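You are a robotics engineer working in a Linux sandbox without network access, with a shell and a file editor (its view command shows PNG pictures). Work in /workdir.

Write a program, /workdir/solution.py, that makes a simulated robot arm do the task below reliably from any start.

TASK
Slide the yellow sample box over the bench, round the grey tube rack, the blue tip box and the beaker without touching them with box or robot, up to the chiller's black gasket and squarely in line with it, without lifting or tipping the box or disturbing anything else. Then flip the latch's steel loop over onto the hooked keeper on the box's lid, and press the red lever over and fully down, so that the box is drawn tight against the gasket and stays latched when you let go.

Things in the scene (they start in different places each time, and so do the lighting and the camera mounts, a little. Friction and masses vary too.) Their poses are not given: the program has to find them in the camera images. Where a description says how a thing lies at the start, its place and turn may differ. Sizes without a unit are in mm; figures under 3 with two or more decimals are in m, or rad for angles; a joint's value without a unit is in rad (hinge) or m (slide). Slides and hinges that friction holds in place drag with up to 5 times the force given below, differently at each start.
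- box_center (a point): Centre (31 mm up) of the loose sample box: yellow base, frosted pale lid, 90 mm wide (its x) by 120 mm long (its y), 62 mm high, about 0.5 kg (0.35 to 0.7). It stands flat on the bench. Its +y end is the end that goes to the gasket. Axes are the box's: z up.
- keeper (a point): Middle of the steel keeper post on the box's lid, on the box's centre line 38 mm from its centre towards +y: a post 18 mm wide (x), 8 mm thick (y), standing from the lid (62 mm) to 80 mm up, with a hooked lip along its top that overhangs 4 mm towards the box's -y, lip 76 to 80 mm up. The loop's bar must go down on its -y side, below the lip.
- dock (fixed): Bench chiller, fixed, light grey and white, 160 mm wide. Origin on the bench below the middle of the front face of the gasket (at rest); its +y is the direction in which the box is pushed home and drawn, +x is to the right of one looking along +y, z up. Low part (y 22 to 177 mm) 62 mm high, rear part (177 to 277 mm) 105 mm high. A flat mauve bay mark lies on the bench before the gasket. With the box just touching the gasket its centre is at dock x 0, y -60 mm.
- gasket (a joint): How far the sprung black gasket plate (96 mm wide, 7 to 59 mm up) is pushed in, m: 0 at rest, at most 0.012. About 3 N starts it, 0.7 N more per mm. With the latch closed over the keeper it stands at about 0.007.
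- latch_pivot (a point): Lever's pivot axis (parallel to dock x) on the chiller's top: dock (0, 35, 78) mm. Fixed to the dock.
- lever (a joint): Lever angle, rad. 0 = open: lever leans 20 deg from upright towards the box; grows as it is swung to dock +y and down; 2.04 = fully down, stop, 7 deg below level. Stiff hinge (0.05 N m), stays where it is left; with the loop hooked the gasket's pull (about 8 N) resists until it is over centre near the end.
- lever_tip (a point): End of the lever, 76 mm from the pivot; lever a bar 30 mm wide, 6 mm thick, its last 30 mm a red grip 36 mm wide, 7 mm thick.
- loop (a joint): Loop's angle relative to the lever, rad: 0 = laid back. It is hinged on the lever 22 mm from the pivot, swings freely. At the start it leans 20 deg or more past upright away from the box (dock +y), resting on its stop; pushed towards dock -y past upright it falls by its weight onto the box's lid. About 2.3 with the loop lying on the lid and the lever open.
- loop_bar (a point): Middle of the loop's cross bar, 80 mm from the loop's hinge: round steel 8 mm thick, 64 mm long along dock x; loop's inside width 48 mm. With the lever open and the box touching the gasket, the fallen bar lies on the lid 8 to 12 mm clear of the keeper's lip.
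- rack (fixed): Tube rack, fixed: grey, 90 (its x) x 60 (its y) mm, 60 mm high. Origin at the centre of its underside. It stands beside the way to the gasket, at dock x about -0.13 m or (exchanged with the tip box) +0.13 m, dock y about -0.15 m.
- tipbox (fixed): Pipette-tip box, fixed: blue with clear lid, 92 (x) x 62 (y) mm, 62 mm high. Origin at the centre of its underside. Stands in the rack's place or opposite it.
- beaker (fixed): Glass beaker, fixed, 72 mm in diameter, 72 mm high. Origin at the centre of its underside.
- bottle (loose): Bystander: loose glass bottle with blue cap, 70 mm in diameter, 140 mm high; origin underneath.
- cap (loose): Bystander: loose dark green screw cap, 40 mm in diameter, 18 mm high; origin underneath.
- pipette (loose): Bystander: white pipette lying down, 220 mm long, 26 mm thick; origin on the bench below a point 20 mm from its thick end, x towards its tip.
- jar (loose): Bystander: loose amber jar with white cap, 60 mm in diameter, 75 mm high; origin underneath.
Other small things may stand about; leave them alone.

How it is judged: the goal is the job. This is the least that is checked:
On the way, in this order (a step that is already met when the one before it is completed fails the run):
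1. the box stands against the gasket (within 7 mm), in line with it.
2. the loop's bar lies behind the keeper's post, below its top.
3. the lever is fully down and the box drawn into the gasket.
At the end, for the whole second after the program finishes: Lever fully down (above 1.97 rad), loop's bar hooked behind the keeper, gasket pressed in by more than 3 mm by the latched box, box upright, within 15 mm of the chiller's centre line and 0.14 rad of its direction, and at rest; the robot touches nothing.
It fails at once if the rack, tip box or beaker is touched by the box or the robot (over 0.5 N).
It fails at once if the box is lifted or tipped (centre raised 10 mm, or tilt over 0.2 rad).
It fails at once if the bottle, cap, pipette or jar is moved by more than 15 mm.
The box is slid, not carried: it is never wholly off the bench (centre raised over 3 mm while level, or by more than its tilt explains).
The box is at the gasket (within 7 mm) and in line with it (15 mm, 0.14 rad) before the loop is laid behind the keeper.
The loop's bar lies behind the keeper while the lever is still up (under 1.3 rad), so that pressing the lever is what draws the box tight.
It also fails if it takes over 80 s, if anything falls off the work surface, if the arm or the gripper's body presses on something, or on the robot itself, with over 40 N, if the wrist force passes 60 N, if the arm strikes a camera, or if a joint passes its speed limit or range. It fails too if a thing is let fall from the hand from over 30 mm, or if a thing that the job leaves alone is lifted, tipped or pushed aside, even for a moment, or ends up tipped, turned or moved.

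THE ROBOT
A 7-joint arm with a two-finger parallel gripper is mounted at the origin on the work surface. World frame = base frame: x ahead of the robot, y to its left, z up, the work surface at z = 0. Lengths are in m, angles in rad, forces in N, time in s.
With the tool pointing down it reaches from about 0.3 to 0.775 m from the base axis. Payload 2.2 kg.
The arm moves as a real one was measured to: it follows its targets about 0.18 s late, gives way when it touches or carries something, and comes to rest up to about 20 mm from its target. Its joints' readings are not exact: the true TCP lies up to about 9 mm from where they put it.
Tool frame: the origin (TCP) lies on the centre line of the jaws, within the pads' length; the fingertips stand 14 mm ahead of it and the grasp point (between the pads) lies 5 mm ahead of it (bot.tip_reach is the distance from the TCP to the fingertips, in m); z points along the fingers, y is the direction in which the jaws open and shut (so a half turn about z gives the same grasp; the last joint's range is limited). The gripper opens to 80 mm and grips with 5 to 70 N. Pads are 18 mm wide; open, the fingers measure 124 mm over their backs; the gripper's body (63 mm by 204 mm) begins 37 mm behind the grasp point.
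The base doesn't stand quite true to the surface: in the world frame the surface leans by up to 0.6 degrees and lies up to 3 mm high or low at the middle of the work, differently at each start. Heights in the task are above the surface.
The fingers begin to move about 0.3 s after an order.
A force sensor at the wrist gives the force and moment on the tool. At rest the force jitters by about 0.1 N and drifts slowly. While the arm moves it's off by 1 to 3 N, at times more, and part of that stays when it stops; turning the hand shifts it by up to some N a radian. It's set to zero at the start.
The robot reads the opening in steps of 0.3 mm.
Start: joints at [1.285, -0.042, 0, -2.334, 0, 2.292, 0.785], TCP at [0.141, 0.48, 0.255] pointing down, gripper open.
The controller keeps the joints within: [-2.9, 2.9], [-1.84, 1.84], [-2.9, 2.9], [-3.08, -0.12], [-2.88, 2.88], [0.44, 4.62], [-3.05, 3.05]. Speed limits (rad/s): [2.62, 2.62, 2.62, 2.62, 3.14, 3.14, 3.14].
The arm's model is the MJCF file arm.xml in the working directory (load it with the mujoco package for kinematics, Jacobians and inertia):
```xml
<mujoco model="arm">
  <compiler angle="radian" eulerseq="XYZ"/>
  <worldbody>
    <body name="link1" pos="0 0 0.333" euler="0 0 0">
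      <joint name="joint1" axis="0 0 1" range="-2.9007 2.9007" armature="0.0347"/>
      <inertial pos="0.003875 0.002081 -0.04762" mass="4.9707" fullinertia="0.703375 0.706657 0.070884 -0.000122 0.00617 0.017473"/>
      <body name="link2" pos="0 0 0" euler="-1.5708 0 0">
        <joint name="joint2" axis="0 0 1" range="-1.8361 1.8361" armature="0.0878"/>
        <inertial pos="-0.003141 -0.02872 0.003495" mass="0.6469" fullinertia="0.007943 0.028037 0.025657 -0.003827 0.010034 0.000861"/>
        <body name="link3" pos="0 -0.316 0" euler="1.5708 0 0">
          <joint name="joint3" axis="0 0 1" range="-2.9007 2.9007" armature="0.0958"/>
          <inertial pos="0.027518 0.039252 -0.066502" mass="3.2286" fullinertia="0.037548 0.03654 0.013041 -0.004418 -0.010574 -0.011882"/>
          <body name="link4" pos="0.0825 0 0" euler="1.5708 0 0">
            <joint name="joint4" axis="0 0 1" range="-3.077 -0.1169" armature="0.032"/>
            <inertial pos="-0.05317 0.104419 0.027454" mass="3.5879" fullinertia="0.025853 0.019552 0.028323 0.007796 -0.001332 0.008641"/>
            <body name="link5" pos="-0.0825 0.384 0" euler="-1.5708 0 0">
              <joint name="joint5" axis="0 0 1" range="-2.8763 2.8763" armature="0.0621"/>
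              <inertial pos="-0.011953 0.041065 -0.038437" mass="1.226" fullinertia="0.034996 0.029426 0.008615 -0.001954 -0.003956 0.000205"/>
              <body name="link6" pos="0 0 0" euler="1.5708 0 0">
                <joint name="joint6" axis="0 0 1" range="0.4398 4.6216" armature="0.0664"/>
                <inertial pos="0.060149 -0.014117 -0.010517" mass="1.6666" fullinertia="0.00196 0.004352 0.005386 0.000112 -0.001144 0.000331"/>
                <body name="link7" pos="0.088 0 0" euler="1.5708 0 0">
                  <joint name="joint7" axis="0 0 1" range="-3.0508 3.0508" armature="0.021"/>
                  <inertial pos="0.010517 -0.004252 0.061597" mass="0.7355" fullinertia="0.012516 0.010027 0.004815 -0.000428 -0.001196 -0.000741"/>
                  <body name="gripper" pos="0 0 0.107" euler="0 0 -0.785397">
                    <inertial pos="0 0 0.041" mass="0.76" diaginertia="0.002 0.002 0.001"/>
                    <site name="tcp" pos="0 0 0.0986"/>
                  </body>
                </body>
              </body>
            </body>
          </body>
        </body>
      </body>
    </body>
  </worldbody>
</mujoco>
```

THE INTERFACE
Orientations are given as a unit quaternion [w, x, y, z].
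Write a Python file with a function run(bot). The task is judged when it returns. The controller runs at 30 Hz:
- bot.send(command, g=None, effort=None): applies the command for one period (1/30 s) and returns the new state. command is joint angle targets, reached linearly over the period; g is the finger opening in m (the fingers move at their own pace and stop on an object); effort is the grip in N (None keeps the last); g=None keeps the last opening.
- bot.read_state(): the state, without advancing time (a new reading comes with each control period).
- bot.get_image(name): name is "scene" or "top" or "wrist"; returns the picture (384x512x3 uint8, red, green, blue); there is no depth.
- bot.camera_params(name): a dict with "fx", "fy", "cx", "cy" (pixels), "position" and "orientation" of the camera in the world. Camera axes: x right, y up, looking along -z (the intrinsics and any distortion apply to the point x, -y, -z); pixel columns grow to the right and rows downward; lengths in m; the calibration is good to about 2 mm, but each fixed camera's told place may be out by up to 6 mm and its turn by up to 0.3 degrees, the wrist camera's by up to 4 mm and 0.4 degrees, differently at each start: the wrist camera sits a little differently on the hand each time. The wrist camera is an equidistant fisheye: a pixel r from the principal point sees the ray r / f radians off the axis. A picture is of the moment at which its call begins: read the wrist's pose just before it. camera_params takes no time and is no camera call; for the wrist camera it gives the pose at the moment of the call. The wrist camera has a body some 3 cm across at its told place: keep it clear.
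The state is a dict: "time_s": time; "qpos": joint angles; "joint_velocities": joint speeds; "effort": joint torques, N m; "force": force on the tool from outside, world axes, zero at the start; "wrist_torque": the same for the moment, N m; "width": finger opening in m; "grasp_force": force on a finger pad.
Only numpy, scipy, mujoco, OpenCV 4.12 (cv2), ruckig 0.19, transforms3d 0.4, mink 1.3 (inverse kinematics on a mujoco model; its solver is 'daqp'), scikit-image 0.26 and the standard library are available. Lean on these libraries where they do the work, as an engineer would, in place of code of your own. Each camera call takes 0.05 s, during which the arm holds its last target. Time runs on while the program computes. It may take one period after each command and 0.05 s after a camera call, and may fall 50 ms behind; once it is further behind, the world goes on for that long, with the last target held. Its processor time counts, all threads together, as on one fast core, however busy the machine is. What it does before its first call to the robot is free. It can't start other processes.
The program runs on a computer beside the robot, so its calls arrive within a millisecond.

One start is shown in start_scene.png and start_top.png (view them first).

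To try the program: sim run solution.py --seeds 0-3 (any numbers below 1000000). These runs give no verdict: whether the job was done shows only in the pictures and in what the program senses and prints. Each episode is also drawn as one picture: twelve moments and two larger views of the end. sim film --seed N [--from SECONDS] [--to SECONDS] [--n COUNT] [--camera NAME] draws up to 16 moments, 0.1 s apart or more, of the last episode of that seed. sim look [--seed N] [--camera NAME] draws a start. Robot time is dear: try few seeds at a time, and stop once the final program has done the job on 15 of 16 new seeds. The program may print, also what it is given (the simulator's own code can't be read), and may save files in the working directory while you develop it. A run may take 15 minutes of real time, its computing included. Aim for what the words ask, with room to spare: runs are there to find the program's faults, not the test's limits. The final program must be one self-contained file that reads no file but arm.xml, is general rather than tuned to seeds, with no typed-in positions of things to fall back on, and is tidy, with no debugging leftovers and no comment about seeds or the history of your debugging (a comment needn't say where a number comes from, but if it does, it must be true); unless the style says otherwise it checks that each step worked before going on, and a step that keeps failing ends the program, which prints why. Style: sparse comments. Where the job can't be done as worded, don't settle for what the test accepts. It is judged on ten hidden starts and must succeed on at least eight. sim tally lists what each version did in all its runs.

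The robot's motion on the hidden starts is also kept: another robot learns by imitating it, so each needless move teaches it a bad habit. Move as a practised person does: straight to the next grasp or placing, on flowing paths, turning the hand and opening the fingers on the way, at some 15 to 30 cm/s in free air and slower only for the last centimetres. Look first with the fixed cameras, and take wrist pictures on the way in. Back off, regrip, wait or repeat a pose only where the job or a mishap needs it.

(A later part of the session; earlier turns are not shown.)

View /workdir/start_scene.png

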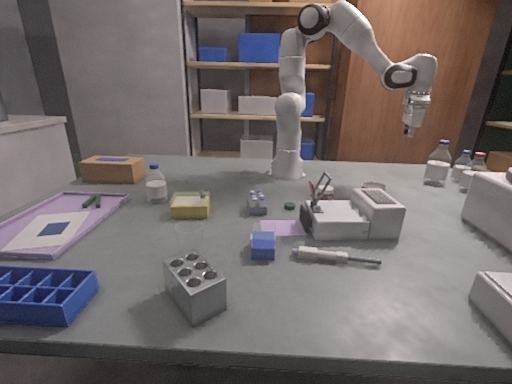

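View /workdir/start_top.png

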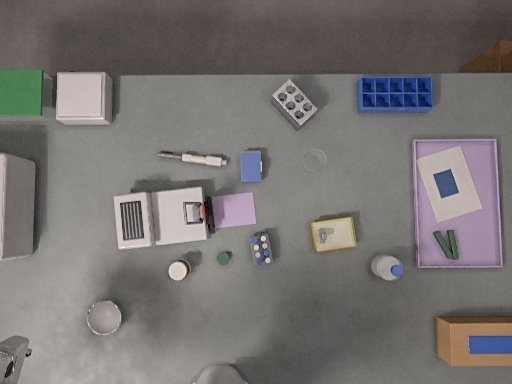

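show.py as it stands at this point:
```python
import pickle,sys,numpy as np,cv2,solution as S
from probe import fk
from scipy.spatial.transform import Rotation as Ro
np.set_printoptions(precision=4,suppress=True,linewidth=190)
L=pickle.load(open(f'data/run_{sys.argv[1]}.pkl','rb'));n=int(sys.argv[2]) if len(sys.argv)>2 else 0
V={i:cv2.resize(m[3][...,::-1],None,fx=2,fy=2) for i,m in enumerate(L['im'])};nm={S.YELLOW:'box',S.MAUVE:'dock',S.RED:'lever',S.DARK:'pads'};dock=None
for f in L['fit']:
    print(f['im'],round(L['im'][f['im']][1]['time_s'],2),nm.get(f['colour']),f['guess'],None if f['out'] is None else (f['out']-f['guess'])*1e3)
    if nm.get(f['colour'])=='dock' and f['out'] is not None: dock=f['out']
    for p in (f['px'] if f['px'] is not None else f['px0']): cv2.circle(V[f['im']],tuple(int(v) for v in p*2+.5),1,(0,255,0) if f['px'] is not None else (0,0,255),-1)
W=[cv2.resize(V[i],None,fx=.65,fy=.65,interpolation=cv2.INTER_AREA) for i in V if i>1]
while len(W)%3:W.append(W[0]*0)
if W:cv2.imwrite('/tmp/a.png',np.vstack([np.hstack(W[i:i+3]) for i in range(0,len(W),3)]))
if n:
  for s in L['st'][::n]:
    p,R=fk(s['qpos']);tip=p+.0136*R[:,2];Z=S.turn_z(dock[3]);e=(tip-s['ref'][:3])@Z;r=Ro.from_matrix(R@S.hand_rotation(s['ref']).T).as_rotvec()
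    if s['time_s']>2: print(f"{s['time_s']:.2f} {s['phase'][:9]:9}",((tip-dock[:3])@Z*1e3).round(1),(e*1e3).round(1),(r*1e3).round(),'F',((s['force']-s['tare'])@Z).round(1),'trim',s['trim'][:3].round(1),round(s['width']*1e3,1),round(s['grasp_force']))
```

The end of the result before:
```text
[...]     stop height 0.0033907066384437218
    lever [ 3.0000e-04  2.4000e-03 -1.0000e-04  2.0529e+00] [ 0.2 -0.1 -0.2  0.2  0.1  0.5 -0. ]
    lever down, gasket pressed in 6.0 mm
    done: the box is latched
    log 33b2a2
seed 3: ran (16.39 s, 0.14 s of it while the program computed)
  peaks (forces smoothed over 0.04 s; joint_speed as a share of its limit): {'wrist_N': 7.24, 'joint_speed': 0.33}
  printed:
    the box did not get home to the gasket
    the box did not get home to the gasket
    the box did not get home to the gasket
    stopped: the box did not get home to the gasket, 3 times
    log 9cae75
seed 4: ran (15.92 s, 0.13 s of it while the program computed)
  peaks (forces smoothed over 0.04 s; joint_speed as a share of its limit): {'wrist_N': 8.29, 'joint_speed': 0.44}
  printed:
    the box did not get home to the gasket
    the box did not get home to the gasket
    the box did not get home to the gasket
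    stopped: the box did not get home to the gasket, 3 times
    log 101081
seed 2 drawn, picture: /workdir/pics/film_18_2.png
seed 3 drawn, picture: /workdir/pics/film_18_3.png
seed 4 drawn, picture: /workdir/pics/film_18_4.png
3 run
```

```bash
cd /workdir; python show.py 101081 2 | awk '!/^[0-9]+\.[0-9]+ / || ($1>6 && $1<11.5)'; python show.py 9cae75 2 | awk '!/^[0-9]+\.[0-9]+ / || ($1>6.5 && $1<9)'; cp /tmp/a.png /tmp/b.png; python show.py 33b2a2 2 | awk '!/^[0-9]+\.[0-9]+ / || ($1>6.5 && $1<8.5)'
```

View /tmp/b.png

View /tmp/a.png

```text
1 0.05 pads [0. 0. 0.] [-1.3189  0.1378 -3.6334]
0 0.0 dock [ 0.5782  0.2185  0.     -0.0413] [-0.4685 -6.2372  0.     -7.9161]
2 2.33 box [ 0.4714 -0.1391  0.     -0.215 ] [  6.3804 -11.0151   4.5353 -29.4178]
2 2.33 dock [ 0.5841  0.2013  0.0045 -0.0492] [  8.8857   2.8433   6.1516 -23.2385]
3 3.05 box [ 0.4778 -0.1501  0.0045 -0.2444] [-1.2837 -1.0958 -1.6434 17.7341]
4 5.23 box [ 0.5643 -0.0822  0.0035 -0.0842] [ 0.2856  1.6761 -0.178   5.3356]
4 5.23 dock [ 0.593   0.2041  0.0107 -0.0724] [-1.8385 -0.2431 -8.3444  0.2925]
5 5.72 box [ 0.5772 -0.013   0.0033 -0.0688] [ 0.217   0.1562 -0.0784  3.4427]
5 5.72 dock [ 0.5912  0.2039  0.0023 -0.0721] [-1.1408  0.3353  0.9915 -1.3834]
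6 8.1 box [ 0.5851  0.1455  0.0034 -0.0697] [ 0.3586  0.3079  1.5489 -1.9778]
7 8.48 box [ 0.5855  0.1458  0.005  -0.0717] [-0.2111 -0.2921 -1.2912  0.2615]
8 11.33 box [ 0.5854  0.1424  0.0038 -0.0705] [ 1.7833  3.3172  0.8439 28.9301]
9 11.72 box [ 0.5872  0.1457  0.0046 -0.0416] [ -0.5847   0.0655  -1.2451 -10.4461]
10 14.57 box [ 0.5868  0.1429  0.0035 -0.0724] [ 1.1674  2.5234  1.4091 22.3035]
6.07 slide_hom [   2.4 -131.1   70.7] [ 1.6 -0.5  0.6] [ 1. -1.  3.] F [ 0.4 -2.   3.1] trim [0.5 1.1 2.3] 17.6 30
6.13 slide_hom [   2.1 -123.1   70.6] [ 1.7 -1.   0.6] [ 1. -1.  2.] F [ 0.2 -2.1  3.3] trim [0.4 1.2 2.2] 17.6 30
6.20 slide_hom [   1.6 -114.9   70.6] [ 1.5 -1.3  0.6] [ 2. -0.  2.] F [ 0.4 -1.7  4.5] trim [0.3 1.3 2.2] 17.6 30
6.27 slide_hom [   0.9 -106.3   70.6] [ 0.9 -1.4  0.6] [2. 0. 2.] F [-0.1 -2.6  4.1] trim [0.2 1.4 2.4] 17.6 30
6.33 slide_hom [  0.2 -97.3  70.7] [ 0.2 -1.1  0.6] [2. 0. 2.] F [-0.7 -2.2  3.8] trim [0.1 1.5 2.5] 17.6 30
6.40 slide_hom [ -0.3 -88.2  70.7] [-0.3 -0.6  0.6] [2. 1. 2.] F [ 0.4 -2.3  4. ] trim [0.1 1.6 2.5] 17.6 30
6.47 slide_hom [ -0.6 -79.   70.7] [-0.5 -0.1  0.6] [2. 1. 2.] F [-0.3 -2.7  3.2] trim [0.1 1.6 2.5] 17.6 30
6.53 slide_hom [ -0.6 -69.9  70.7] [-0.6  0.3  0.6] [1. 1. 2.] F [ 0.4 -1.9  3.8] trim [0.2 1.6 2.5] 17.6 30
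6.60 slide_hom [ -0.5 -61.1  70.7] [-0.5  0.5  0.7] [1. 0. 2.] F [-0.1 -1.7  3.9] trim [0.2 1.6 2.6] 17.6 30
6.67 slide_hom [ -0.3 -52.5  70.8] [-0.3  0.5  0.7] [ 1. -0.  2.] F [ 0.1 -2.   3.9] trim [0.3 1.6 2.6] 17.6 30
6.73 slide_hom [ -0.2 -44.7  70.8] [-0.1  0.5  0.7] [ 2. -0.  1.] F [-0.3 -0.6  3.7] trim [0.3 1.5 2.6] 17.6 30
6.80 slide_hom [ -0.1 -38.   70.8] [-0.1  0.5  0.7] [ 2. -0.  1.] F [-0.4 -0.8  3.5] trim [0.3 1.5 2.6] 17.6 30
6.87 slide_hom [ -0.1 -32.8  70.8] [-0.   0.6  0.7] [ 2. -0.  1.] F [ 0.  -1.3  3.6] trim [0.3 1.4 2.7] 17.6 30
6.93 slide_hom [ -0.2 -29.   70.8] [-0.1  0.5  0.8] [2. 0. 1.] F [ 0.6 -1.   4. ] trim [0.3 1.4 2.7] 17.6 30
7.00 slide_hom [ -0.3 -26.3  70.8] [-0.3  0.4  0.8] [2. 1. 1.] F [ 0.4 -1.8  3.5] trim [0.3 1.4 2.7] 17.6 30
7.07 slide_hom [ -0.5 -24.2  70.8] [-0.5  0.1  0.8] [2. 1. 2.] F [ 0.  -2.   3.4] trim [0.3 1.3 2.7] 17.6 30
7.13 slide_hom [ -0.7 -22.6  70.8] [-0.7 -0.2  0.8] [2. 1. 3.] F [ 0.4 -1.9  3.1] trim [0.4 1.3 2.7] 17.6 30
7.20 slide_hom [ -0.9 -21.2  70.8] [-0.8 -0.5  0.8] [2. 1. 3.] F [-0.1 -2.7  3.5] trim [0.4 1.3 2.6] 17.6 30
7.27 slide_hom [ -0.8 -20.8  70.8] [-0.8 -1.8  0.8] [0. 0. 4.] F [-1.1 -4.1  5.3] trim [0.5 1.4 2.7] 17.6 30
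7.33 slide_hom [ -0.7 -20.7  70.8] [-0.7 -3.4  0.8] [-1.  0.  4.] F [-2.1 -5.2  6.5] trim [0.6 1.6 3. ] 17.6 30
7.40 dock_box  [ -0.7 -20.5  70.9] [-0.7 -4.8  0.8] [-2.  0.  4.] F [-1.5 -5.5  4.3] trim [0.6 0.3 2.9] 17.6 30
7.47 dock_box  [ -0.6 -20.4  71. ] [-0.6 -5.5  0.9] [-2. -0.  3.] F [-3.4 -3.9  2.8] trim [ 0.6 -0.3  2.9] 17.6 30
7.53 dock_box  [ -0.5 -20.5  71. ] [-0.5 -5.3  0.9] [-2. -0.  3.] F [-3.2 -3.   2. ] trim [ 0.6 -0.6  2.9] 17.6 30
7.60 dock_box  [ -0.5 -20.5  71. ] [-0.3 -4.5  0.7] [-2. -0.  3.] F [-2.8 -1.9  1.5] trim [ 0.6 -0.8  2.9] 17.6 30
7.67 dock_box  [ -0.5 -20.6  71. ] [-0.1 -3.5  0.5] [-2. -0.  3.] F [ 0.8 -0.  -0.2] trim [ 0.7 -0.7  2.9] 18.7 0
7.73 dock_box  [ -0.5 -20.5  71. ] [ 0.1 -2.5  0.3] [-2. -0.  3.] F [ 0.2 -0.2 -0.1] trim [ 0.7 -0.4  2.8] 23.6 0
7.80 dock_box  [ -0.6 -20.1  71.2] [ 0.1 -1.5  0.1] [-2. -1.  4.] F [ 0.2 -0.2 -0.6] trim [ 0.7 -0.2  2.8] 30.0 0
7.87 dock_box  [ -0.3 -19.1  72.8] [ 0.4 -0.4  0.1] [-2. -3.  5.] F [ 0.3  0.2 -0.7] trim [ 0.7 -0.1  2.8] 36.3 0
7.93 dock_box  [  0.7 -17.9  77.3] [1.5 0.8 0.3] [-1. -7.  4.] F [-0.   0.8 -1.3] trim [ 0.6 -0.1  2.8] 39.2 0
8.00 dock_box  [  1.7 -16.8  85.1] [2.4 2.  0.4] [ 2. -9.  2.] F [-0.2  1.1 -0.9] trim [ 0.5 -0.2  2.8] 39.7 0
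8.07 dock_box  [  2.1 -16.2  95.4] [2.8 2.6 0.4] [  4. -10.   0.] F [-0.  -0.4 -0.9] trim [ 0.3 -0.4  2.7] 40.0 0
8.18 grip_keep [  1.7 -16.6 115.8] [2.5 2.1 2.9] [ 4. -8. -1.] F [ 0.2 -0.7 -0. ] trim [ 0.  -0.6  2.9] 40.0 0
8.25 grip_keep [  1.3 -17.2 126.6] [2.1 1.5 1.9] [ 5. -8. -2.] F [0.2 0.2 0.8] trim [-0.2 -0.7  2.7] 40.0 0
8.32 grip_keep [  0.8 -17.9 135.5] [1.5 0.7 0.3] [ 4. -7. -2.] F [0.2 0.3 1.1] trim [-0.3 -0.8  2.6] 40.0 0
8.38 grip_keep [  0.4 -17.8 140.3] [ 1.   0.4 -1.2] [ 3. -4. -2.] F [0.2 0.1 2.1] trim [-0.5 -0.8  2.6] 40.0 0
8.45 grip_keep [ -0.4 -17.6 138.9] [ 0.2 -0.  -2.3] [ 1. -1. -2.] F [-0.7  0.   1.9] trim [-0.5 -0.8  2.7] 40.0 0
8.57 grip_keep [ -1.7 -17.  125.1] [-1.2 -0.7 -4.7] [-3.  6. -2.] F [-0.1 -0.1 -2.1] trim [-0.5 -0.8  2.8] 47.8 0
8.63 grip_keep [ -1.6 -16.8 115.9] [-1.2 -0.7 -3.6] [-4.  7. -1.] F [ 0.5 -0.4 -2.8] trim [-0.4 -0.8  3.1] 54.1 0
8.70 grip_keep [ -1.1 -16.9 108.4] [-0.8 -0.2 -1.9] [-3.  6. -1.] F [ 0.8  0.  -2.5] trim [-0.3 -0.7  3.4] 60.8 0
8.77 grip_keep [ -0.5 -17.2 103. ] [-0.1  0.2 -0.1] [-2.  3. -1.] F [ 1.1  0.1 -2.2] trim [-0.3 -0.7  3.5] 67.4 0
8.83 grip_keep [ -0.1 -17.7  98.7] [0.3 0.5 1.4] [-1.  1. -1.] F [ 0.8  0.1 -2. ] trim [-0.3 -0.8  3.5] 74.0 0
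8.90 grip_keep [ -0.1 -18.1  94.6] [0.3 0.4 2.2] [-1.  0. -1.] F [ 1.1  0.3 -1.6] trim [-0.3 -0.8  3.3] 74.0 0
8.97 grip_keep [ -0.4 -18.6  90.4] [-0.   0.1  2.2] [-2.  1. -1.] F [ 1.5  0.1 -1.7] trim [-0.3 -0.8  3.2] 68.8 0
9.03 grip_keep [ -0.9 -19.   85.8] [-0.5 -0.3  1.7] [-2.  1. -1.] F [ 0.8 -0.2 -1.6] trim [-0.3 -0.8  3. ] 62.5 0
9.10 grip_keep [ -1.3 -19.4  81.1] [-0.9 -0.6  0.9] [-3.  2. -0.] F [ 1.  -0.3 -1.3] trim [-0.3 -0.8  2.9] 55.9 0
9.17 grip_keep [ -1.5 -19.7  76.7] [-1.  -0.9  0.2] [-4.  3. -0.] F [ 0.4 -0.3 -1.4] trim [-0.2 -0.7  2.8] 49.2 0
9.23 grip_keep [ -1.5 -19.9  73.4] [-1.  -1.1 -0.2] [-3.  3. -0.] F [ 1.1 -0.4 -2. ] trim [-0.1 -0.7  2.8] 42.6 0
9.30 grip_keep [ -1.4 -19.9  71.5] [-0.9 -1.1 -0.3] [-3.  4.  0.] F [ 0.9 -0.2 -2.2] trim [-0.  -0.6  2.8] 36.6 0
9.37 grip_keep [ -1.5 -19.9  70.9] [-1.  -1.  -0.1] [-2.  4.  0.] F [ 0.5 -0.3 -2.1] trim [ 0.1 -0.5  2.9] 34.6 0
9.43 grip_keep [ -1.4 -19.8  70.9] [-0.9 -1.   0.1] [-2.  4.  0.] F [ 0.5 -0.1 -1.7] trim [ 0.1 -0.4  2.9] 30.8 0
9.50 grip_keep [ -1.4 -19.8  71. ] [-0.9 -1.   0.1] [-2.  4.  0.] F [ 0.6 -0.2 -1.6] trim [ 0.2 -0.4  2.9] 24.8 0
9.57 grip_keep [ -1.4 -19.8  71. ] [-0.9 -1.   0.2] [-2.  4.  0.] F [ 1.  -0.7 -0.3] trim [ 0.3 -0.3  2.8] 18.4 0
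9.63 slide_hom [ -1.4 -19.8  71. ] [-0.8 -1.   0.2] [-2.  4.  0.] F [-0.2 -0.4 -0.5] trim [ 0.4 -0.2  2.5] 17.6 30
9.70 slide_hom [ -1.4 -19.8  70.9] [-0.9 -1.   0.1] [-2.  4.  0.] F [-1.1 -1.1  2.9] trim [ 0.5 -0.1  2. ] 17.6 30
9.77 slide_hom [ -1.4 -19.8  70.9] [-0.9 -0.8  0.1] [-2.  4.  0.] F [-1.1 -0.8  3.5] trim [ 0.5 -0.1  2. ] 17.6 30
9.83 slide_hom [ -1.3 -20.   70.9] [-0.8  0.1  0.1] [-2.  3.  1.] F [-0.3  2.   2.7] trim [ 0.6 -0.   2. ] 17.6 30
9.90 slide_hom [ -1.2 -20.5  70.9] [-0.7  2.3  0. ] [-2.  2.  2.] F [-1.1  2.   3.4] trim [ 0.7 -0.1  1.9] 17.6 30
9.97 slide_hom [ -0.8 -21.5  70.9] [-0.5  4.7  0. ] [-3.  1.  3.] F [-0.5  1.6  3.9] trim [ 0.7 -0.3  1.9] 17.6 30
10.03 slide_hom [ -0.4 -22.6  70.9] [-0.2  6.3  0. ] [-3.  0.  4.] F [-0.6  1.5  3.7] trim [ 0.7 -0.7  2. ] 17.6 30
10.10 slide_hom [ -0.3 -22.8  70.9] [-0.2  6.4  0. ] [-3.  0.  3.] F [-0.5  0.1  4. ] trim [ 0.7 -1.2  2. ] 17.6 30
10.17 slide_hom [ -0.3 -22.8  70.9] [-0.3  4.5  0. ] [-3.  0.  3.] F [-0.8  0.7  4.2] trim [ 0.7 -1.7  2. ] 17.6 30
10.23 slide_hom [ -0.3 -22.8  70.9] [-0.3  1.9  0. ] [-3.  0.  3.] F [-1.2  0.6  4.3] trim [ 0.7 -2.   2.2] 17.6 30
10.30 slide_hom [ -0.3 -22.8  70.9] [-0.3 -0.4  0. ] [-3.  0.  3.] F [-1.2  0.6  4.3] trim [ 0.7 -2.1  2.3] 17.6 30
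10.37 slide_hom [ -0.3 -22.8  70.9] [-0.3 -2.3  0. ] [-3.  0.  4.] F [-1.5 -0.1  4.4] trim [ 0.7 -2.1  2.4] 17.6 30
10.43 slide_hom [ -0.3 -22.7  70.9] [-0.3 -3.9  0. ] [-3.  0.  4.] F [-1.8 -1.5  4.8] trim [ 0.7 -1.9  2.5] 17.6 30
10.50 slide_hom [ -0.3 -22.6  70.9] [-0.3 -5.4  0.1] [-3.  0.  3.] F [-0.6 -1.9  2.6] trim [ 0.8 -1.5  2.6] 17.6 30
10.57 slide_hom [ -0.2 -22.   70.9] [-0.2 -6.5  0.1] [-3.  0.  3.] F [ 0.  -2.   2.5] trim [ 0.8 -1.1  2.5] 17.6 30
10.63 dock_box  [ -0.1 -20.6  70.9] [-0.1 -6.8  0.1] [-3.  0.  3.] F [-0.1 -2.4  2.7] trim [ 0.6 -0.6  2.7] 17.6 30
10.70 dock_box  [ -0.2 -19.3  71. ] [-0.2 -6.2  0.2] [-3. -0.  4.] F [ 0.6 -2.7 -1.8] trim [ 0.5 -0.4  2.8] 17.6 30
10.77 dock_box  [ -0.2 -19.3  71. ] [-0.2 -5.6  0.2] [-3. -0.  4.] F [-0.1 -1.8 -0.9] trim [ 0.4 -0.3  2.8] 17.6 30
10.83 dock_box  [ -0.2 -19.3  71. ] [-0.1 -4.3  0.2] [-3. -0.  4.] F [-0.  -0.8 -0.9] trim [ 0.4 -0.3  2.8] 17.6 30
10.90 dock_box  [ -0.2 -19.3  71. ] [-0.1 -2.3  0.1] [-3. -0.  4.] F [ 0.3 -0.  -0.1] trim [ 0.4 -0.1  2.8] 18.7 0
10.97 dock_box  [ -0.2 -19.3  71. ] [-0.  -0.6  0.1] [-3. -0.  4.] F [ 0.2 -0.1 -0.2] trim [0.4 0.  2.8] 23.6 0
11.03 dock_box  [ -0.1 -19.3  71.3] [0.1 0.4 0.1] [-3. -1.  4.] F [ 0.   0.2 -0.4] trim [0.4 0.  2.8] 30.0 0
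11.10 dock_box  [  0.5 -19.1  72.9] [0.7 0.9 0.1] [-2. -3.  4.] F [-0.1  0.3 -1.1] trim [ 0.4 -0.   2.8] 36.3 0
11.17 dock_box  [  1.4 -18.4  77.4] [1.6 1.6 0.3] [ 1. -6.  3.] F [ 0.3 -0.  -0.9] trim [ 0.3 -0.1  2.8] 39.2 0
11.23 dock_box  [  2.1 -17.9  85.1] [2.3 2.1 0.3] [ 4. -8.  1.] F [ 0.1  0.2 -0.8] trim [ 0.1 -0.2  2.8] 39.7 0
11.30 dock_box  [  2.3 -17.9  95.3] [2.5 2.1 0.2] [ 6. -8. -0.] F [ 0.2  0.1 -0.6] trim [-0.1 -0.4  2.7] 40.0 0
11.42 grip_keep [  1.8 -18.4 115.7] [2.  1.6 2.8] [ 6. -6. -1.] F [ 0.1  0.1 -0.1] trim [-0.3 -0.5  3. ] 40.0 0
11.48 grip_keep [  1.4 -18.8 126.7] [1.6 1.2 1.9] [ 7. -6. -2.] F [ 0.8  0.5 -0.7] trim [-0.4 -0.6  2.8] 40.0 0
1 0.05 pads [0. 0. 0.] [-0.7175  0.0181  0.8818]
0 0.0 dock [0.5802 0.069  0.     0.0232] [-0.3882 -3.4676  0.     17.0205]
2 2.81 box [ 0.477  -0.2928  0.     -0.1322] [  2.6471  -9.8747  -2.4607 -43.9337]
2 2.81 dock [ 0.5825  0.0556 -0.0025  0.0402] [  8.0527   2.2139   8.701  -29.5543]
3 3.52 box [ 0.4797 -0.3027 -0.0025 -0.1761] [-1.5371  2.1751 -0.2621 19.2373]
4 5.84 box [ 0.5886 -0.226  -0.0002  0.0061] [ 1.1473  1.8607 -0.9269 10.8498]
4 5.84 dock [0.5905 0.0578 0.0062 0.0107] [-1.124   2.9445 -7.8784  2.4044]
5 6.33 box [ 0.594  -0.1536 -0.001   0.017 ] [ 0.1724 -0.0373 -0.0661  2.6149]
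5 6.33 dock [ 0.5894  0.0608 -0.0016  0.0131] [-1.2475  0.0543  0.7032 -3.0113]
6 8.68 box [ 0.5904  0.0017 -0.0006  0.014 ] [ -0.3991  -0.05     0.5174 -14.7863]
7 9.09 box [ 0.59    0.0016 -0.     -0.0008] [-2.4397 -0.2033  7.3978  3.5936]
8 11.84 box [ 0.5886 -0.0006  0.0075  0.0097] [-1.9987  1.2024  1.3391  0.7458]
9 12.22 box [0.5866 0.0006 0.0089 0.0105] [ 0.4738 -0.6384 -1.9198 -4.8842]
10 15.04 box [ 0.5887 -0.0003  0.0072  0.0115] [-2.5381 -0.3038  1.7702 -3.7984]
6.54 slide_hom [   1.9 -144.3   71.4] [1.  0.8 2.7] [4. 1. 4.] F [-0.2 -1.3  3.8] trim [0.  0.8 4.2] 17.6 30
6.61 slide_hom [   1.7 -135.9   71.5] [ 1.1 -0.2  2.8] [ 3. -0.  3.] F [ 0.5 -1.4  4.4] trim [-0.1  0.8  4.3] 17.6 30
6.67 slide_hom [   1.3 -127.7   71.5] [ 1.1 -1.   2.8] [ 3. -1.  3.] F [ 0.2 -1.1  3.7] trim [-0.1  0.8  4.3] 17.6 30
6.74 slide_hom [   0.8 -119.4   71.5] [ 1.1 -1.4  2.8] [ 3. -0.  2.] F [ 0.4 -1.5  3.8] trim [-0.2  0.9  4.4] 17.6 30
6.81 slide_hom [   0.3 -110.7   71.5] [ 1.  -1.4  2.8] [ 3. -0.  2.] F [ 0.2 -1.8  3.9] trim [-0.3  1.   4.4] 17.6 30
6.88 slide_hom [   0.1 -101.8   71.5] [ 0.9 -1.1  2.8] [4. 0. 2.] F [-0.2 -1.8  3.6] trim [-0.4  1.1  4.4] 17.6 30
6.94 slide_hom [ -0.  -92.7  71.6] [ 0.8 -0.7  2.9] [4. 1. 2.] F [-0.  -1.5  4. ] trim [-0.5  1.2  4.5] 17.6 30
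7.01 slide_hom [ -0.1 -83.6  71.6] [ 0.7 -0.3  2.9] [4. 1. 3.] F [ 0.6 -1.7  3.7] trim [-0.5  1.3  4.5] 17.6 30
7.08 slide_hom [ -0.1 -74.6  71.6] [0.8 0.  2.9] [4. 1. 3.] F [ 0.2 -1.9  4.1] trim [-0.6  1.3  4.6] 17.6 30
7.14 slide_hom [ -0.  -65.8  71.7] [0.8 0.2 2.9] [3. 1. 3.] F [ 0.6 -1.5  3.2] trim [-0.6  1.3  4.6] 17.6 30
7.21 slide_hom [ -0.  -57.2  71.7] [0.8 0.1 3. ] [3. 1. 3.] F [ 0.2 -1.2  3.8] trim [-0.7  1.2  4.6] 17.6 30
7.28 slide_hom [ -0.  -49.   71.7] [ 0.8 -0.   3. ] [3. 1. 2.] F [-0.  -1.3  3.8] trim [-0.8  1.2  4.6] 17.6 30
7.34 slide_hom [  0.  -41.7  71.7] [ 0.8 -0.   3. ] [3. 1. 2.] F [-0.1 -1.5  4.4] trim [-0.8  1.2  4.7] 17.6 30
7.41 slide_hom [  0.1 -35.5  71.8] [0.9 0.2 3.1] [4. 1. 2.] F [-0.1 -1.   4. ] trim [-0.9  1.2  4.8] 17.6 30
7.47 slide_hom [  0.3 -30.7  71.8] [1.1 0.5 3.1] [5. 0. 2.] F [ 0.2 -1.   4.4] trim [-1.   1.2  4.9] 17.6 30
7.54 slide_hom [  0.5 -27.   71.8] [1.3 0.9 3.1] [ 6. -0.  3.] F [ 0.3 -1.3  3.9] trim [-1.1  1.2  5. ] 17.6 30
7.61 slide_hom [  0.6 -24.3  71.8] [1.4 1.1 3.1] [ 7. -0.  4.] F [-0.1 -1.3  3.9] trim [-1.2  1.1  5. ] 17.6 30
7.67 slide_hom [  0.6 -22.3  71.8] [1.5 1.  3.1] [ 7. -0.  5.] F [-0.  -1.5  4.2] trim [-1.3  1.   5.1] 17.6 30
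7.74 slide_hom [  0.7 -21.1  71.8] [1.5 0.4 3.1] [ 7. -0.  5.] F [-1.6 -3.9  6.5] trim [-1.4  0.9  5.2] 17.6 30
7.81 slide_hom [  0.7 -21.1  71.8] [ 1.5 -1.3  3.1] [ 6. -0.  5.] F [-1.5 -3.4  5.5] trim [-1.5  0.9  5.5] 17.6 30
7.88 slide_hom [  0.7 -21.   71.9] [ 1.5 -2.9  3.2] [ 5. -0.  4.] F [-1.3 -4.1  4.9] trim [-1.7  1.1  5.8] 17.6 30
7.94 dock_box  [  0.7 -20.9  71.9] [ 1.5 -4.5  3.2] [ 4. -0.  4.] F [-1.3 -5.   4.9] trim [-0.9  0.5  5. ] 17.6 30
8.01 dock_box  [  0.7 -20.8  72. ] [ 1.5 -6.   3.2] [ 4. -0.  3.] F [-1.  -3.4  2.1] trim [ 0.2 -0.3  3.9] 17.6 30
8.07 dock_box  [  0.8 -20.8  72. ] [ 1.5 -5.9  3.2] [ 4. -0.  2.] F [-2.7 -2.7  2.3] trim [ 0.6 -0.8  3.4] 17.6 30
8.14 dock_box  [  0.8 -20.9  72. ] [ 1.3 -5.4  2.7] [ 3. -0.  2.] F [-2.  -1.6  1.3] trim [ 0.9 -1.   3.2] 17.6 30
8.21 dock_box  [  0.8 -21.2  72. ] [ 1.  -4.7  1.9] [ 3. -1.  2.] F [-1.8 -1.6  0.6] trim [ 1.  -1.1  3. ] 17.6 30
8.28 dock_box  [  1.  -21.5  72.1] [ 0.8 -3.8  1.2] [ 3. -1.  1.] F [-0.2  0.1 -0.2] trim [ 0.9 -0.7  2.9] 20.7 0
8.34 dock_box  [  1.2 -21.1  72.3] [ 0.7 -2.5  0.7] [ 3. -1.  2.] F [ 0.2 -0.4 -0.1] trim [ 0.9 -0.4  2.8] 26.8 0
8.41 dock_box  [  1.4 -20.   72.9] [ 0.8 -1.   0.2] [ 2. -2.  4.] F [-0.2 -0.3 -0.9] trim [ 0.8 -0.2  2.8] 33.1 0
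8.47 dock_box  [  2.4 -18.7  75.5] [ 1.7  0.3 -0. ] [ 2. -6.  5.] F [ 0.1  0.2 -1. ] trim [ 0.7 -0.2  2.8] 38.3 0
8.54 dock_box  [  3.6 -17.6  81.4] [ 2.9  1.4 -0.1] [ 3. -9.  3.] F [ 0.5  0.2 -1.4] trim [ 0.6 -0.2  2.8] 39.5 0
8.61 dock_box  [  4.3 -17.   90.5] [ 3.6  2.  -0.2] [  4. -11.   1.] F [ 0.4  0.4 -1. ] trim [ 0.3 -0.4  2.8] 40.0 0
8.68 dock_box  [  4.2 -17.  101.6] [ 3.6  2.  -0.3] [  5. -11.   0.] F [0.4 0.4 0.1] trim [ 0.  -0.5  2.8] 40.0 0
8.79 grip_keep [  3.3 -18.1 122.2] [2.6 0.9 2.3] [ 5. -9. -1.] F [-0.   0.2  0.5] trim [-0.2 -0.7  2.9] 40.0 0
8.86 grip_keep [  2.7 -18.7 132.5] [2.  0.3 1.1] [ 5. -9. -2.] F [-0.2 -0.1  0.3] trim [-0.4 -0.7  2.8] 40.0 0
8.93 grip_keep [  2.2 -18.7 139.9] [ 1.5  0.1 -0.2] [ 4. -7. -2.] F [ 0.1 -0.5  1.5] trim [-0.6 -0.7  2.7] 40.0 0
8.99 grip_keep [  2.  -18.2 141.9] [ 1.1  0.1 -1.4] [ 4. -5. -2.] F [ 1.5 -0.3  1.8] trim [-0.7 -0.7  2.8] 40.0 0
1 0.05 pads [0. 0. 0.] [ 2.3727 -0.174  -0.5611]
0 0.0 dock [ 0.618   0.1318  0.     -0.0333] [  2.2653  -3.819    0.     -14.2908]
2 2.63 box [ 0.5145 -0.2055  0.     -0.2707] [ -3.0916 -12.3339   1.2986 -36.814 ]
2 2.63 dock [ 0.6172  0.1156  0.0013 -0.0476] [  9.7086  -0.5363   9.0403 -31.1049]
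3 3.35 box [ 0.5114 -0.2178  0.0013 -0.3075] [-2.4624  1.7629 -2.1761  0.9761]
4 5.37 box [ 0.5846 -0.1621  0.0012 -0.1319] [ 1.0029  0.8243 -0.7189 11.837 ]
4 5.37 dock [ 0.6269  0.1151  0.0103 -0.0787] [-1.9595  1.8428 -8.944   1.3178]
5 5.85 box [ 0.6082 -0.0973  0.001  -0.0781] [ 0.2185  0.131  -0.2707  1.4437]
5 5.85 dock [ 0.6249  0.1169  0.0014 -0.0774] [-1.4123  1.1426  0.7779 -1.4332]
6 8.17 box [ 0.618   0.0586  0.0022 -0.0747] [ 0.0978 -0.4341  1.6023 -6.8572]
6.53 slide_hom [  1.2 -84.8  70.9] [ 1.8 -0.   3.4] [5. 0. 4.] F [ 1.2 -2.   3.2] trim [-0.7  1.2  4.9] 17.6 30
6.60 slide_hom [  1.1 -75.7  71. ] [1.6 0.4 3.6] [5. 1. 4.] F [-0.2 -2.3  2.3] trim [-0.8  1.2  4.8] 17.6 30
6.67 slide_hom [  0.9 -66.6  71.1] [1.5 0.8 3.6] [4. 1. 5.] F [-0.4 -2.1  2.9] trim [-1.   1.2  4.7] 17.6 30
6.73 slide_hom [  0.8 -57.8  71.1] [1.3 1.  3.7] [4. 1. 5.] F [ 0.8 -1.3  3.4] trim [-1.1  1.1  4.6] 17.6 30
6.80 slide_hom [  0.6 -49.5  71.2] [1.2 0.8 3.8] [4. 1. 4.] F [ 1.  -1.   3.8] trim [-1.2  1.1  4.6] 17.6 30
6.87 slide_hom [  0.3 -41.9  71.3] [0.9 0.6 3.8] [4. 1. 4.] F [ 0.4 -1.1  4.4] trim [-1.3  1.   4.7] 17.6 30
6.93 slide_hom [ -0.  -35.4  71.4] [0.5 0.4 3.9] [4. 1. 3.] F [ 0.2 -1.   4. ] trim [-1.3  1.   4.8] 17.6 30
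7.00 slide_hom [ -0.4 -30.3  71.4] [0.2 0.5 4. ] [4. 1. 3.] F [ 0.5 -1.1  3.4] trim [-1.4  0.9  4.8] 17.6 30
7.07 slide_hom [ -0.8 -26.6  71.4] [-0.2  0.7  4. ] [4. 1. 3.] F [ 0.1 -1.   3.2] trim [-1.4  0.9  4.8] 17.6 30
7.13 slide_hom [ -1.2 -23.9  71.5] [-0.6  0.8  4. ] [5. 2. 4.] F [ 0.6 -1.2  3.4] trim [-1.4  0.8  4.7] 17.6 30
7.20 slide_hom [ -1.5 -22.   71.5] [-0.9  0.6  4. ] [5. 2. 5.] F [ 0.2 -1.6  4.1] trim [-1.3  0.8  4.7] 17.6 30
7.27 slide_hom [ -1.7 -21.   71.4] [-1.1 -0.2  4. ] [4. 2. 5.] F [-2.4 -4.2  7.9] trim [-1.2  0.7  4.9] 17.6 30
7.33 slide_hom [ -1.6 -21.   71.4] [-1.  -1.9  4. ] [3. 2. 5.] F [-4.6 -4.2  8. ] trim [-1.2  0.8  5.5] 17.6 30
7.40 slide_hom [ -1.6 -20.8  71.5] [-1.  -3.4  4.1] [3. 2. 4.] F [-3.3 -4.8  6.1] trim [-1.1  0.9  6. ] 17.6 30
7.47 dock_box  [ -1.6 -20.6  71.5] [-1.  -4.9  4.1] [2. 2. 3.] F [-2.  -5.3  5.4] trim [0.2 0.  4.3] 17.6 30
7.53 dock_box  [ -1.4 -20.7  71.6] [-0.8 -5.7  4.2] [2. 1. 2.] F [-3.1 -3.   2.2] trim [ 0.7 -0.4  3.5] 17.6 30
7.60 dock_box  [ -1.4 -20.7  71.7] [-0.7 -5.4  3.9] [2. 1. 2.] F [-3.  -2.5  0.9] trim [ 1.  -0.6  3.1] 17.6 30
7.67 dock_box  [ -1.3 -20.8  71.7] [-0.5 -4.8  3. ] [1. 1. 2.] F [-2.1 -1.9  0.1] trim [ 1.2 -0.7  2.9] 17.6 30
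7.73 dock_box  [ -1.3 -21.2  71.7] [-0.1 -4.1  1.9] [1. 1. 2.] F [ 0.4 -0.3 -0.3] trim [ 1.2 -0.6  2.8] 18.7 0
7.80 dock_box  [ -1.2 -21.1  71.8] [ 0.1 -2.9  1. ] [1. 1. 2.] F [-0.1 -0.3  0. ] trim [ 1.3 -0.3  2.6] 23.6 0
7.87 dock_box  [ -1.4 -20.2  72. ] [ 0.1 -1.5  0.3] [1. 1. 3.] F [-0.5 -0.2 -0.5] trim [ 1.3 -0.   2.6] 30.0 0
7.93 dock_box  [ -1.2 -18.7  73.3] [ 0.4  0.1 -0. ] [ 1. -1.  6.] F [-0.6 -0.2 -1.1] trim [1.3 0.  2.6] 36.3 0
8.00 dock_box  [  0.1 -17.4  77.6] [ 1.7  1.5 -0.1] [ 1. -6.  5.] F [-0.   0.2 -0.8] trim [1.2 0.  2.6] 39.2 0
8.07 dock_box  [  1.4 -16.3  85.3] [ 3.   2.5 -0.1] [  2. -11.   3.] F [-0.3  0.6 -0.4] trim [ 1.  -0.1  2.6] 39.7 0
8.13 dock_box  [  2.1 -15.9  95.6] [ 3.7  2.9 -0.1] [  3. -12.   1.] F [ 0.1  0.4 -0.2] trim [ 0.8 -0.3  2.6] 40.0 0
8.25 flip_loop [  1.7 -16.8 116.1] [3.3 2.1 2.6] [  3. -10.  -0.] F [0.2 0.5 0.1] trim [ 0.4 -0.5  2.8] 40.0 0
8.32 flip_loop [  1.3 -17.6 127.2] [2.8 1.2 1.7] [  4. -10.  -1.] F [ 0.  -0.  -0.2] trim [ 0.2 -0.6  2.6] 40.0 0
8.38 flip_loop [  0.5 -18.  137.6] [2.2 0.4 0.3] [ 4. -8. -1.] F [ 0.2 -0.6 -0. ] trim [-0.  -0.7  2.5] 40.0 0
8.45 flip_loop [ -0.3 -17.2 147.4] [ 1.5 -0.  -1. ] [ 3. -6.  0.] F [ 0.8 -1.8 -0.4] trim [-0.2 -0.7  2.5] 40.0 0
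```

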